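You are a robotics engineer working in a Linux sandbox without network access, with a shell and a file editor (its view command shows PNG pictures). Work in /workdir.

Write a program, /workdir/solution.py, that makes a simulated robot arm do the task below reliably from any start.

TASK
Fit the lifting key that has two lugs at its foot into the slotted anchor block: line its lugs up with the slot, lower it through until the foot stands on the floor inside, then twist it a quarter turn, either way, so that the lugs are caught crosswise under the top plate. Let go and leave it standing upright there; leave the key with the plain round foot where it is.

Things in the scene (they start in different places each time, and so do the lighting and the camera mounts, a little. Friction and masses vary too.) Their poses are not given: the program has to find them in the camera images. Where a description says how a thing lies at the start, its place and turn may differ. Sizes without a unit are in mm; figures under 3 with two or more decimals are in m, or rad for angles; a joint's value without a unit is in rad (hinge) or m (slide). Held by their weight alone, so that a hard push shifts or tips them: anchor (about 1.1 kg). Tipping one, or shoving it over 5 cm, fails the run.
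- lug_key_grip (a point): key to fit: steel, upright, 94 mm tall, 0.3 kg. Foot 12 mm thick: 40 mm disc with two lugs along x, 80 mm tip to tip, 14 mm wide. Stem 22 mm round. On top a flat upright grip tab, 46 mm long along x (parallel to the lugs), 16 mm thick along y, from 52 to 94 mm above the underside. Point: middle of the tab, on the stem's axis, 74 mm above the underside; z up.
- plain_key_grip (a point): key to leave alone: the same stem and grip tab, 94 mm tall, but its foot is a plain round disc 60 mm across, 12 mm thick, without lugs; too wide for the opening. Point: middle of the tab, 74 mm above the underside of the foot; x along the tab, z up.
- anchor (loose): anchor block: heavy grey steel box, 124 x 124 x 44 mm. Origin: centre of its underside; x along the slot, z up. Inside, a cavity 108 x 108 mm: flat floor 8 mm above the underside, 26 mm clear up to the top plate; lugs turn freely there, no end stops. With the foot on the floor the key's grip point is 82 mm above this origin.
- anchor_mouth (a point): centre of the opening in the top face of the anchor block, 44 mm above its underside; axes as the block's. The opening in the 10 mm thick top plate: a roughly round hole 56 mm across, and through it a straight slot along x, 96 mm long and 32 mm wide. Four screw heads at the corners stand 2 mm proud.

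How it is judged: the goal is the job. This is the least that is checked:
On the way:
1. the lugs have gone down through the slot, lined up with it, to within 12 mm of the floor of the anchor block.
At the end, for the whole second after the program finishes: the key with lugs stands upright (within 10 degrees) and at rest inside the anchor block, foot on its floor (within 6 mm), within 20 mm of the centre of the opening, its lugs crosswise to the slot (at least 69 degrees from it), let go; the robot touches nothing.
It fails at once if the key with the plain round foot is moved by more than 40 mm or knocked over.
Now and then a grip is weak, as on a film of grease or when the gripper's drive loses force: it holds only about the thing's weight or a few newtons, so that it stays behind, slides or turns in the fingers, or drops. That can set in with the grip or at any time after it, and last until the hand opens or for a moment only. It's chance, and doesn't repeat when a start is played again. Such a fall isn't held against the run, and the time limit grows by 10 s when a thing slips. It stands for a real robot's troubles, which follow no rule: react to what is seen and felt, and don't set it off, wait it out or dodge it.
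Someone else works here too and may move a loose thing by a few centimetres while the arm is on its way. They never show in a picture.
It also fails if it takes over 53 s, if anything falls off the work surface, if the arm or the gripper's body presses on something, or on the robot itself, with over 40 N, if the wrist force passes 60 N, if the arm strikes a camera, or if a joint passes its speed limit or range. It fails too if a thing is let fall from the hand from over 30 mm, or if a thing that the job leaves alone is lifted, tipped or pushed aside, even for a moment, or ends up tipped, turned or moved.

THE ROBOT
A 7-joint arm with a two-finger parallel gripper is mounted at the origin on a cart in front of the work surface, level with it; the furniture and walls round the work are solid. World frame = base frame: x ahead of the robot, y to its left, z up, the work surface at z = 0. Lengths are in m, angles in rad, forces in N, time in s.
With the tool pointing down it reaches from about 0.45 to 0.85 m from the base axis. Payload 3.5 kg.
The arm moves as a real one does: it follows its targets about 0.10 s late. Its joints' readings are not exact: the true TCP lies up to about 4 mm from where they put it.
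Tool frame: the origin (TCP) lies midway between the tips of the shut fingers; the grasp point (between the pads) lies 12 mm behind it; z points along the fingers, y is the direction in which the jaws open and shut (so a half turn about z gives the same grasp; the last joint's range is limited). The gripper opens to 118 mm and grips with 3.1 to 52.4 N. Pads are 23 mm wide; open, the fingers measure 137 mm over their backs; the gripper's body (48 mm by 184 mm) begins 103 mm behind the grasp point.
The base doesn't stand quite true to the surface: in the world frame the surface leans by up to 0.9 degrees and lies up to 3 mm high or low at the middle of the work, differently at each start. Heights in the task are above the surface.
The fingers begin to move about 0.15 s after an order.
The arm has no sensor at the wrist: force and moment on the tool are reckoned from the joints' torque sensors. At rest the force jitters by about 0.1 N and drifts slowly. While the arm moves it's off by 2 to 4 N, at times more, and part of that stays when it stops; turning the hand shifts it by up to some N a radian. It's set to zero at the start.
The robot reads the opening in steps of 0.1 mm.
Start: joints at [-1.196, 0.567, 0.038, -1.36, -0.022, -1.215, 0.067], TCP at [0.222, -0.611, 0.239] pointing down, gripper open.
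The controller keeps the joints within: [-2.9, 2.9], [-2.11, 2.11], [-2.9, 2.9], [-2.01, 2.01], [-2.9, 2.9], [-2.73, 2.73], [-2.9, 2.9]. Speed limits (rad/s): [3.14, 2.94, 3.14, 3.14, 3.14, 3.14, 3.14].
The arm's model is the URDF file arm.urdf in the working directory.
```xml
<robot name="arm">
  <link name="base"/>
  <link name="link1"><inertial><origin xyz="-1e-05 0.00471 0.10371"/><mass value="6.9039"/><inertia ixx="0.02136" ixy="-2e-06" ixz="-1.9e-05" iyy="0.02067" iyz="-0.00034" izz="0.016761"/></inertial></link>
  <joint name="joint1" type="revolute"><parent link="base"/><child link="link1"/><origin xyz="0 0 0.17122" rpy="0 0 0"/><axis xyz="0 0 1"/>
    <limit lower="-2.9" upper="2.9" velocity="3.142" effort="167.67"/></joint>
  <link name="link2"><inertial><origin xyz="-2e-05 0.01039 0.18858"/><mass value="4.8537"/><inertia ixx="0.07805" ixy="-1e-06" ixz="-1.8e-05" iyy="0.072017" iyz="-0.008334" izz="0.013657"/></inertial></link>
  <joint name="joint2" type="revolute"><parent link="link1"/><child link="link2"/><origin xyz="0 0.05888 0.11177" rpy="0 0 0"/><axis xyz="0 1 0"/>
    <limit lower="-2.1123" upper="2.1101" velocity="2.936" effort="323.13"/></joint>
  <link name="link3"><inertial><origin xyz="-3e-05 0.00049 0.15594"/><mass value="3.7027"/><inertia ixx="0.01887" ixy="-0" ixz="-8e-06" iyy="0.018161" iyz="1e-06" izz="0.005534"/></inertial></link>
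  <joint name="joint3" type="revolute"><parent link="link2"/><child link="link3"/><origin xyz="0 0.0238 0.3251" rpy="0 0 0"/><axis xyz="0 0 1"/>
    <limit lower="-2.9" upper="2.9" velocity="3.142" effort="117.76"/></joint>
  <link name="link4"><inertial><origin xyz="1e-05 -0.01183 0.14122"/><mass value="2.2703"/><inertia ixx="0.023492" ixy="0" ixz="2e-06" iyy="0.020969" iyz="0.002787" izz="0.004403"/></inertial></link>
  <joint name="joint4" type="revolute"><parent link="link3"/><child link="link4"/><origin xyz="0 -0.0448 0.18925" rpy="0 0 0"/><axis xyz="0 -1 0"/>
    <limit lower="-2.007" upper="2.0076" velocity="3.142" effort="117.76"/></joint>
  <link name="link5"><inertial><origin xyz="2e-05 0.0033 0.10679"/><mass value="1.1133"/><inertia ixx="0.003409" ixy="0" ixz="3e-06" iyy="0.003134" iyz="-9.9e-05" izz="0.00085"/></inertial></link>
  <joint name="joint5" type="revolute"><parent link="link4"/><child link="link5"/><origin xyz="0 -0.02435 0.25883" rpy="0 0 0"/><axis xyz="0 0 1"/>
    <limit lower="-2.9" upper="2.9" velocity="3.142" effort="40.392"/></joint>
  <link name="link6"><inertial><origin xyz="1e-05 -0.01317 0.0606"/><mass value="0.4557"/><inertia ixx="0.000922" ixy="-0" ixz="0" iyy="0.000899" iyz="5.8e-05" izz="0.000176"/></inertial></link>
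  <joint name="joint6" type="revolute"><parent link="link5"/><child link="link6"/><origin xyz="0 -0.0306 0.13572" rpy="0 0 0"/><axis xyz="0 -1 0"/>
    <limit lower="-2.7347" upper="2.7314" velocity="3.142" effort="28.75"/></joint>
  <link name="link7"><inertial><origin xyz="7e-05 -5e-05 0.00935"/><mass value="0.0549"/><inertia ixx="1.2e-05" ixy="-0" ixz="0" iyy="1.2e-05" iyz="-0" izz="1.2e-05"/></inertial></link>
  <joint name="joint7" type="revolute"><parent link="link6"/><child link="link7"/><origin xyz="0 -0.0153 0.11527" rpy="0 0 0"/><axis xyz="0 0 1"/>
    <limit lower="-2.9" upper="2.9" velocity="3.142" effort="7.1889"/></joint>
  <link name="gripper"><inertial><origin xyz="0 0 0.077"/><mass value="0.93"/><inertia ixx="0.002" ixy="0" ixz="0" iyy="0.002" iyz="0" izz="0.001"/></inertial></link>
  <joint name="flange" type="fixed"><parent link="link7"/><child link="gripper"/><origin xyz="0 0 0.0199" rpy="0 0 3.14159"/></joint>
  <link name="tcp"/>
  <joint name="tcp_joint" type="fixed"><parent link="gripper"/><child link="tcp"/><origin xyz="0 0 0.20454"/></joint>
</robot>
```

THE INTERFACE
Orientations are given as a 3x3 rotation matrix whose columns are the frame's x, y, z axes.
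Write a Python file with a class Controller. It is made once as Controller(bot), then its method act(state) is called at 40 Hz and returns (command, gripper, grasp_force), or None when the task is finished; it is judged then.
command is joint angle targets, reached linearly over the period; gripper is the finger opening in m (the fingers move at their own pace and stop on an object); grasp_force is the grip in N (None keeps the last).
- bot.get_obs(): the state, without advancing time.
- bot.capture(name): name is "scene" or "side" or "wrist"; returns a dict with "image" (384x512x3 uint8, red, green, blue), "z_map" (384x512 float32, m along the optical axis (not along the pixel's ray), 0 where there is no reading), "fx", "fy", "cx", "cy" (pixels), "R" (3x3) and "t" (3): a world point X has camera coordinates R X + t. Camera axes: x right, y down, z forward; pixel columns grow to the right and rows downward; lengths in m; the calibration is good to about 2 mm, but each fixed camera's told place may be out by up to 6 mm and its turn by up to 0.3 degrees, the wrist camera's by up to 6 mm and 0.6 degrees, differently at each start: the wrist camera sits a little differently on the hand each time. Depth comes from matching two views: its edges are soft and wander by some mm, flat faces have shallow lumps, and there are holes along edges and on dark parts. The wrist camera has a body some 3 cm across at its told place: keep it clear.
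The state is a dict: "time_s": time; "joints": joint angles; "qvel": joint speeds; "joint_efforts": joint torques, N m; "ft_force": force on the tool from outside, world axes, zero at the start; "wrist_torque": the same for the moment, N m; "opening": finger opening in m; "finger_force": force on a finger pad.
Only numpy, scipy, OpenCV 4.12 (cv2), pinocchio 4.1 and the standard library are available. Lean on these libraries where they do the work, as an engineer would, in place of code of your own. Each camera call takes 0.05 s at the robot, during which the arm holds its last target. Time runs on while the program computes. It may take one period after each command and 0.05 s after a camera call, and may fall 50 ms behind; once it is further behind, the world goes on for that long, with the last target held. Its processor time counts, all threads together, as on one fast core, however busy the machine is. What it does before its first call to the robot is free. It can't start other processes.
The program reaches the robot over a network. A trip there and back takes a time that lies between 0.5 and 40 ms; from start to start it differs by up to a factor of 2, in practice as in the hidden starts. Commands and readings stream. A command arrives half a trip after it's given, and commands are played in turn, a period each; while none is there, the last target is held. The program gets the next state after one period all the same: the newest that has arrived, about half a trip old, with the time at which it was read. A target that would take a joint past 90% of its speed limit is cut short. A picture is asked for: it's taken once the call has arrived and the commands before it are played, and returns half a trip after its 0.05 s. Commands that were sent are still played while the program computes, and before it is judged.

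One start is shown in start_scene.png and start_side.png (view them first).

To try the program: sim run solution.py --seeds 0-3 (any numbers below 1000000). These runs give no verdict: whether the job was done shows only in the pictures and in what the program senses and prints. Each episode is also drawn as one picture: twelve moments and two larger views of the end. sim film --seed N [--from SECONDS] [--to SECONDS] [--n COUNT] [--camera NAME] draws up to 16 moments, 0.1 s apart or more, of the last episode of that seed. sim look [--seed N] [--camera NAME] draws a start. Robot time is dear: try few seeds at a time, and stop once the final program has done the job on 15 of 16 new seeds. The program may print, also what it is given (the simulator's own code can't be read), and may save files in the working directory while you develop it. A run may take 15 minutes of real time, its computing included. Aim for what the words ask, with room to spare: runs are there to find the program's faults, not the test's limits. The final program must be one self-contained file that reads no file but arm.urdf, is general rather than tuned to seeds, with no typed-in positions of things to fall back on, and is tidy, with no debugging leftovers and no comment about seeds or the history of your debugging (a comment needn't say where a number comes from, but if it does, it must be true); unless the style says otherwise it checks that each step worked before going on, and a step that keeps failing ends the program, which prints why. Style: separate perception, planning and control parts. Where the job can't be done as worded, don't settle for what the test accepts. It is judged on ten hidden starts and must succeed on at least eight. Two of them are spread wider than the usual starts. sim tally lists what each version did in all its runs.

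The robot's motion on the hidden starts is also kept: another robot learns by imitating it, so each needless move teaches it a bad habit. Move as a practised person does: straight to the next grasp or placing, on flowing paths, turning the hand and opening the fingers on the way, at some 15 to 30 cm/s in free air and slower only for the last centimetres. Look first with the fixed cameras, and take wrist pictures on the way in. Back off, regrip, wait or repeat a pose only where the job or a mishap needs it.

```bash
cd /workdir; ls -la; cat arm.urdf | head -80; sim --help; nproc; python3 -c "import cv2,pinocchio;print(cv2.__version__)"
```

View /workdir/start_scene.png

View /workdir/start_side.png

```text
total 536
drwxr-xr-x  3 agent agent   4096 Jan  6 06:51 .
drwxr-xr-x 23 root  root    4096 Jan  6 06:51 ..
-rw-r--r--  1 agent agent   3471 Jan  1  1970 arm.urdf
drwxr-xr-x  2 agent agent   4096 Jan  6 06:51 pics
-rw-r--r--  1 agent agent 269302 Jan  1  1970 start_scene.png
-rw-r--r--  1 agent agent 259898 Jan  1  1970 start_side.png
<robot name="arm">
  <link name="base"/>
  <link name="link1"><inertial><origin xyz="-1e-05 0.00471 0.10371"/><mass value="6.9039"/><inertia ixx="0.02136" ixy="-2e-06" ixz="-1.9e-05" iyy="0.02067" iyz="-0.00034" izz="0.016761"/></inertial></link>
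  <joint name="joint1" type="revolute"><parent link="base"/><child link="link1"/><origin xyz="0 0 0.17122" rpy="0 0 0"/><axis xyz="0 0 1"/>
    <limit lower="-2.9" upper="2.9" velocity="3.142" effort="167.67"/></joint>
  <link name="link2"><inertial><origin xyz="-2e-05 0.01039 0.18858"/><mass value="4.8537"/><inertia ixx="0.07805" ixy="-1e-06" ixz="-1.8e-05" iyy="0.072017" iyz="-0.008334" izz="0.013657"/></inertial></link>
  <joint name="joint2" type="revolute"><parent link="link1"/><child link="link2"/><origin xyz="0 0.05888 0.11177" rpy="0 0 0"/><axis xyz="0 1 0"/>
    <limit lower="-2.1123" upper="2.1101" velocity="2.936" effort="323.13"/></joint>
  <link name="link3"><inertial><origin xyz="-3e-05 0.00049 0.15594"/><mass value="3.7027"/><inertia ixx="0.01887" ixy="-0" ixz="-8e-06" iyy="0.018161" iyz="1e-06" izz="0.005534"/></inertial></link>
  <joint name="joint3" type="revolute"><parent link="link2"/><child link="link3"/><origin xyz="0 0.0238 0.3251" rpy="0 0 0"/><axis xyz="0 0 1"/>
    <limit lower="-2.9" upper="2.9" velocity="3.142" effort="117.76"/></joint>
  <link name="link4"><inertial><origin xyz="1e-05 -0.01183 0.14122"/><mass value="2.2703"/><inertia ixx="0.023492" ixy="0" ixz="2e-06" iyy="0.020969" iyz="0.002787" izz="0.004403"/></inertial></link>
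  <joint name="joint4" type="revolute"><parent link="link3"/><child link="link4"/><origin xyz="0 -0.0448 0.18925" rpy="0 0 0"/><axis xyz="0 -1 0"/>
    <limit lower="-2.007" upper="2.0076" velocity="3.142" effort="117.76"/></joint>
  <link name="link5"><inertial><origin xyz="2e-05 0.0033 0.10679"/><mass value="1.1133"/><inertia ixx="0.003409" ixy="0" ixz="3e-06" iyy="0.003134" iyz="-9.9e-05" izz="0.00085"/></inertial></link>
  <joint name="joint5" type="revolute"><parent link="link4"/><child link="link5"/><origin xyz="0 -0.02435 0.25883" rpy="0 0 0"/><axis xyz="0 0 1"/>
    <limit lower="-2.9" upper="2.9" velocity="3.142" effort="40.392"/></joint>
  <link name="link6"><inertial><origin xyz="1e-05 -0.01317 0.0606"/><mass value="0.4557"/><inertia ixx="0.000922" ixy="-0" ixz="0" iyy="0.000899" iyz="5.8e-05" izz="0.000176"/></inertial></link>
  <joint name="joint6" type="revolute"><parent link="link5"/><child link="link6"/><origin xyz="0 -0.0306 0.13572" rpy="0 0 0"/><axis xyz="0 -1 0"/>
    <limit lower="-2.7347" upper="2.7314" velocity="3.142" effort="28.75"/></joint>
  <link name="link7"><inertial><origin xyz="7e-05 -5e-05 0.00935"/><mass value="0.0549"/><inertia ixx="1.2e-05" ixy="-0" ixz="0" iyy="1.2e-05" iyz="-0" izz="1.2e-05"/></inertial></link>
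  <joint name="joint7" type="revolute"><parent link="link6"/><child link="link7"/><origin xyz="0 -0.0153 0.11527" rpy="0 0 0"/><axis xyz="0 0 1"/>
    <limit lower="-2.9" upper="2.9" velocity="3.142" effort="7.1889"/></joint>
  <link name="gripper"><inertial><origin xyz="0 0 0.077"/><mass value="0.93"/><inertia ixx="0.002" ixy="0" ixz="0" iyy="0.002" iyz="0" izz="0.001"/></inertial></link>
  <joint name="flange" type="fixed"><parent link="link7"/><child link="gripper"/><origin xyz="0 0 0.0199" rpy="0 0 3.14159"/></joint>
  <link name="tcp"/>
  <joint name="tcp_joint" type="fixed"><parent link="gripper"/><child link="tcp"/><origin xyz="0 0 0.20454"/></joint>
</robot>usage: sim [-h] {run,look,film,tally} ...

positional arguments:
  {run,look,film,tally}

options:
  -h, --help            show this help message and exit
4
4.12.0
```

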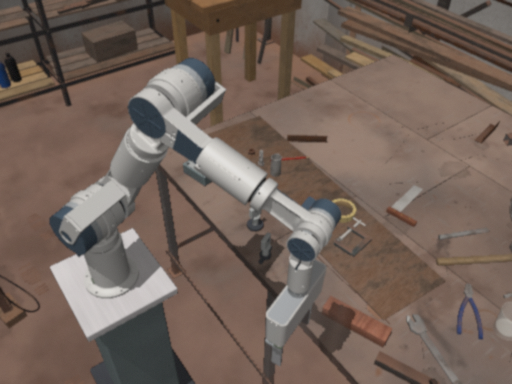

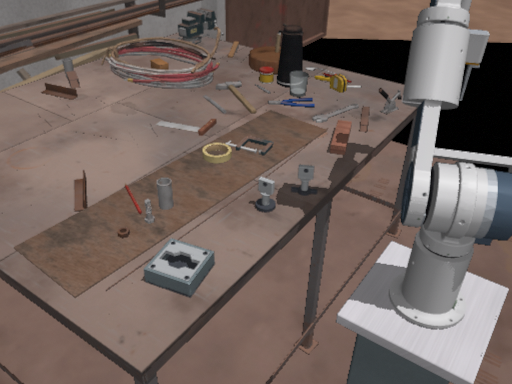

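```bash
cd /workdir; for c in run look film tally; do sim $c --help; done; ls pics; python3 -c "import matplotlib" ; pip list 2>/dev/null
```

```text
usage: sim run [-h] [--seeds SEEDS] [--film] program

positional arguments:
  program

options:
  -h, --help     show this help message and exit
  --seeds SEEDS
  --film
usage: sim look [-h] [--seed SEED] [--camera CAMERA]

options:
  -h, --help       show this help message and exit
  --seed SEED
  --camera CAMERA
usage: sim film [-h] [--seed SEED] [--from START] [--to STOP] [--n N]
                [--camera CAMERA]

options:
  -h, --help       show this help message and exit
  --seed SEED
  --from START
  --to STOP
  --n N
  --camera CAMERA
usage: sim tally [-h] [program]

positional arguments:
  program

options:
  -h, --help  show this help message and exit
Traceback (most recent call last):
  File "<string>", line 1, in <module>
    import matplotlib
ModuleNotFoundError: No module named 'matplotlib'
```

```bash
cd /workdir; mkdir -p data; cat > grab.py <<'E'
import pickle, time, os, numpy as np
class Controller:
    def __init__(s, bot):
        s.bot=bot
    def act(s, st):
        d={n:s.bot.capture(n) for n in ("scene","side","wrist")}
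        d['state']=st
        k=int(abs(d['side']['t'][0])*1e6)
        f=f"data/start_{time.time():.3f}.pkl"
        pickle.dump(d,open(f,'wb'))
        print(f, st)
        for n in ("scene","side","wrist"):
            c=d[n]; print(n,c['fx'],c['fy'],c['cx'],c['cy'],(-c['R'].T@c['t']).round(3),c['R'][2].round(3))
        return None
E
sim run grab.py --seeds 0-7; ls data pics
```

```text
seed 0: ran (1.46 s)
  peaks (forces smoothed over 0.04 s; joint_speed as a share of its limit): {'wrist_N': 0.11, 'joint_speed': 0.0}
  printed:
    data/start_1799218303.891.pkl {'time_s': 0.0, 'joints': array([-1.19620249,  0.56742496,  0.03861929, -1.36060996, -0.02201376,
           -1.21532328,  0.06701467]), 'qvel': array([-3.71482480e-03, -1.29296713e-03, -3.13435337e-03,  4.40253664e-05,
            1.76909161e-03,  6.01875154e-03,  8.62170103e-05]), 'joint_efforts': array([-1.69553739e-01, -5.41549568e+01, -1.66257857e+00,  1.19031177e+01,
           -5.79306315e-01,  2.05386259e-02,  1.11456644e-02]), 'ft_force': array([0., 0., 0.]), 'wrist_torque': array([-0.00173904, -0.00112488, -0.0026158 ]), 'finger_force': 0.0, 'opening': 0.11796000000000001}
    scene 486.4977052330015 486.4977052330015 250.73278852752034 197.11363124480798 [-0.198 -1.053  1.233] [ 0.409  0.604 -0.684]
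    side 480.891849156138 480.891849156138 251.14744333687494 196.16656590246188 [-0.122  0.877  0.82 ] [ 0.467 -0.684 -0.56 ]
    wrist 281.76268149578493 281.76268149578493 260.32884737024574 191.40668985728408 [ 0.229 -0.689  0.422] [-0.087  0.237 -0.968]
seed 1: ran (1.46 s)
  peaks (forces smoothed over 0.04 s; joint_speed as a share of its limit): {'wrist_N': 0.1, 'joint_speed': 0.0}
  printed:
    data/start_1799218303.807.pkl {'time_s': 0.0, 'joints': array([-1.19621308,  0.56743665,  0.03859426, -1.36061794, -0.02201556,
           -1.21529731,  0.06699606]), 'qvel': array([-0.00315411, -0.00015478,  0.0037503 ,  0.0026938 ,  0.00178443,
            0.00329976,  0.00155284]), 'joint_efforts': array([ 4.38817871e-01, -5.43447574e+01, -1.46545720e+00,  1.18902967e+01,
           -5.37949912e-01,  1.78049027e-02,  1.09495089e-02]), 'ft_force': array([0., 0., 0.]), 'wrist_torque': array([ 0.00258129, -0.00590588,  0.00174731]), 'finger_force': 0.0, 'opening': 0.11796000000000001}
    scene 486.4977052330015 486.4977052330015 250.73278852752034 197.11363124480798 [-0.167 -1.023  1.25 ] [ 0.409  0.595 -0.691]
    side 480.891849156138 480.891849156138 251.14744333687494 196.16656590246188 [-0.094  0.889  0.839] [ 0.439 -0.69  -0.576]
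    wrist 281.76268149578493 281.76268149578493 260.32884737024574 191.40668985728408 [ 0.229 -0.689  0.422] [-0.087  0.237 -0.968]
seed 2: ran (1.47 s)
  peaks (forces smoothed over 0.04 s; joint_speed as a share of its limit): {'wrist_N': 0.02, 'joint_speed': 0.0}
  printed:
    data/start_1799218303.732.pkl {'time_s': 0.0, 'joints': array([-1.19617651,  0.56743889,  0.03861484, -1.36061102, -0.02202025,
           -1.21529151,  0.06700211]), 'qvel': array([ 0.00218645,  0.00125964,  0.00178042, -0.00243818,  0.00178851,
            0.00065878,  0.00022593]), 'joint_efforts': array([-3.11802227e-01, -3.89303708e+01, -1.72014654e+00,  1.19083261e+01,
           -5.83091075e-01,  2.28763774e-02, -1.92772356e-03]), 'ft_force': array([0., 0., 0.]), 'wrist_torque': array([ 0.00065009,  0.00339156, -0.00184717]), 'finger_force': 0.0, 'opening': 0.11796000000000001}
    scene 486.4977052330015 486.4977052330015 250.73278852752034 197.11363124480798 [-0.206 -1.056  1.234] [ 0.415  0.601 -0.683]
    side 480.891849156138 480.891849156138 251.14744333687494 196.16656590246188 [-0.102  0.875  0.835] [ 0.476 -0.669 -0.571]
    wrist 281.76268149578493 281.76268149578493 260.32884737024574 191.40668985728408 [ 0.229 -0.689  0.422] [-0.087  0.237 -0.968]
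seed 3: ran (1.46 s)
  peaks (forces smoothed over 0.04 s; joint_speed as a share of its limit): {'wrist_N': 0.01, 'joint_speed': 0.0}
  printed:
    data/start_1799218303.698.pkl {'time_s': 0.0, 'joints': array([-1.19617604,  0.56744571,  0.03861528, -1.36060916, -0.02199522,
           -1.21530008,  0.06700522]), 'qvel': array([ 3.29417278e-04,  2.04792529e-03, -3.47301129e-04, -2.41523448e-03,
            3.02344669e-05, -1.56602839e-03,  5.74581346e-04]), 'joint_efforts': array([-7.63712935e-01, -3.92954459e+01, -1.86607595e+00,  1.52546297e+01,
           -5.98704535e-01,  8.05080728e-03,  1.34897650e-02]), 'ft_force': array([0., 0., 0.]), 'wrist_torque': array([-0.00171796, -0.00238828, -0.00365209]), 'finger_force': 0.0, 'opening': 0.11796000000000001}
    scene 486.4977052330015 486.4977052330015 250.73278852752034 197.11363124480798 [-0.212 -1.037  1.234] [ 0.419  0.603 -0.679]
    side 480.891849156138 480.891849156138 251.14744333687494 196.16656590246188 [-0.135  0.878  0.816] [ 0.486 -0.668 -0.564]
    wrist 281.76268149578493 281.76268149578493 260.32884737024574 191.40668985728408 [ 0.229 -0.689  0.422] [-0.087  0.237 -0.968]
seed 4: ran (1.46 s)
  peaks (forces smoothed over 0.04 s; joint_speed as a share of its limit): {'wrist_N': 0.11, 'joint_speed': 0.0}
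  printed:
    data/start_1799218309.194.pkl {'time_s': 0.0, 'joints': array([-1.19620843,  0.56743974,  0.03860026, -1.36060239, -0.02201317,
           -1.21530183,  0.06698504]), 'qvel': array([-9.84090304e-04, -1.23198755e-03, -1.65799327e-03,  7.22178362e-04,
            1.58186434e-03, -2.26757085e-04, -8.14433099e-05]), 'joint_efforts': array([ 3.56409346e-01, -5.45301800e+01, -1.52655849e+00,  1.18587781e+01,
           -5.55725555e-01,  2.31836712e-02, -4.87098174e-03]), 'ft_force': array([0., 0., 0.]), 'wrist_torque': array([ 0.00678346, -0.00487216,  0.00728466]), 'finger_force': 0.0, 'opening': 0.11796000000000001}
    scene 486.4977052330015 486.4977052330015 250.73278852752034 197.11363124480798 [-0.176 -1.017  1.275] [ 0.403  0.581 -0.707]
    side 480.891849156138 480.891849156138 251.14744333687494 196.16656590246188 [-0.108  0.892  0.839] [ 0.465 -0.687 -0.558]
    wrist 281.76268149578493 281.76268149578493 260.32884737024574 191.40668985728408 [ 0.229 -0.689  0.422] [-0.087  0.237 -0.968]
seed 5: ran (1.46 s)
  peaks (forces smoothed over 0.04 s; joint_speed as a share of its limit): {'wrist_N': 0.02, 'joint_speed': 0.0}
  printed:
    data/start_1799218309.034.pkl {'time_s': 0.0, 'joints': array([-1.19618603,  0.56742645,  0.03860797, -1.36062717, -0.0220066 ,
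           -1.2153174 ,  0.06698212]), 'qvel': array([-0.00179898, -0.00326906,  0.00112287, -0.00024149,  0.00168102,
           -0.00480414, -0.00186508]), 'joint_efforts': array([-2.57145992e-01, -3.88192253e+01, -1.67187236e+00,  1.53637593e+01,
           -5.88494717e-01,  2.72802816e-02,  1.60951203e-02]), 'ft_force': array([0., 0., 0.]), 'wrist_torque': array([-0.00057328,  0.00153449,  0.0024598 ]), 'finger_force': 0.0, 'opening': 0.11796000000000001}
    scene 486.4977052330015 486.4977052330015 250.73278852752034 197.11363124480798 [-0.191 -1.031  1.226] [ 0.426  0.605 -0.673]
    side 480.891849156138 480.891849156138 251.14744333687494 196.16656590246188 [-0.093  0.868  0.829] [ 0.458 -0.67  -0.584]
    wrist 281.76268149578493 281.76268149578493 260.32884737024574 191.40668985728408 [ 0.229 -0.689  0.422] [-0.087  0.237 -0.968]
seed 6: ran (1.46 s)
  peaks (forces smoothed over 0.04 s; joint_speed as a share of its limit): {'wrist_N': 0.02, 'joint_speed': 0.0}
  printed:
    data/start_1799218309.207.pkl {'time_s': 0.0, 'joints': array([-1.19621868,  0.56742941,  0.03859711, -1.36061546, -0.02202785,
           -1.21529249,  0.06699835]), 'qvel': array([ 0.00028148, -0.0016637 , -0.00131951,  0.00161133,  0.00065228,
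           -0.00081279,  0.00034564]), 'joint_efforts': array([ 3.19239375e-01, -3.90048832e+01, -1.50386714e+00,  1.18950483e+01,
           -5.65295253e-01,  2.54205321e-02,  2.50030454e-03]), 'ft_force': array([0., 0., 0.]), 'wrist_torque': array([0.00298434, 0.00108603, 0.00138416]), 'finger_force': 0.0, 'opening': 0.11796000000000001}
    scene 486.4977052330015 486.4977052330015 250.73278852752034 197.11363124480798 [-0.167 -1.018  1.271] [ 0.406  0.593 -0.695]
    side 480.891849156138 480.891849156138 251.14744333687494 196.16656590246188 [-0.11   0.877  0.845] [ 0.466 -0.666 -0.583]
    wrist 281.76268149578493 281.76268149578493 260.32884737024574 191.40668985728408 [ 0.229 -0.689  0.422] [-0.087  0.237 -0.968]
seed 7: ran (1.46 s)
  peaks (forces smoothed over 0.04 s; joint_speed as a share of its limit): {'wrist_N': 0.11, 'joint_speed': 0.0}
  printed:
    data/start_1799218309.581.pkl {'time_s': 0.0, 'joints': array([-1.19618943,  0.56743347,  0.03861163, -1.36062979, -0.02200663,
           -1.21531314,  0.06699788]), 'qvel': array([ 0.00024813,  0.0003451 ,  0.00276824, -0.00220431,  0.001338  ,
            0.00151056, -0.00160383]), 'joint_efforts': array([-4.72704405e-01, -5.41148880e+01, -1.79213412e+00,  1.19216416e+01,
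           -5.99269639e-01,  9.49343863e-03,  1.20498249e-02]), 'ft_force': array([0., 0., 0.]), 'wrist_torque': array([-0.00364291,  0.0024396 ,  0.00660903]), 'finger_force': 0.0, 'opening': 0.11796000000000001}
    scene 486.4977052330015 486.4977052330015 250.73278852752034 197.11363124480798 [-0.221 -1.051  1.219] [ 0.438  0.602 -0.667]
    side 480.891849156138 480.891849156138 251.14744333687494 196.16656590246188 [-0.126  0.855  0.811] [ 0.483 -0.674 -0.559]
    wrist 281.76268149578493 281.76268149578493 260.32884737024574 191.40668985728408 [ 0.229 -0.689  0.422] [-0.087  0.237 -0.968]
8 run
data:
start_1799218303.698.pkl
start_1799218303.732.pkl
start_1799218303.807.pkl
start_1799218303.891.pkl
start_1799218309.034.pkl
start_1799218309.194.pkl
start_1799218309.207.pkl
start_1799218309.581.pkl

pics:
```

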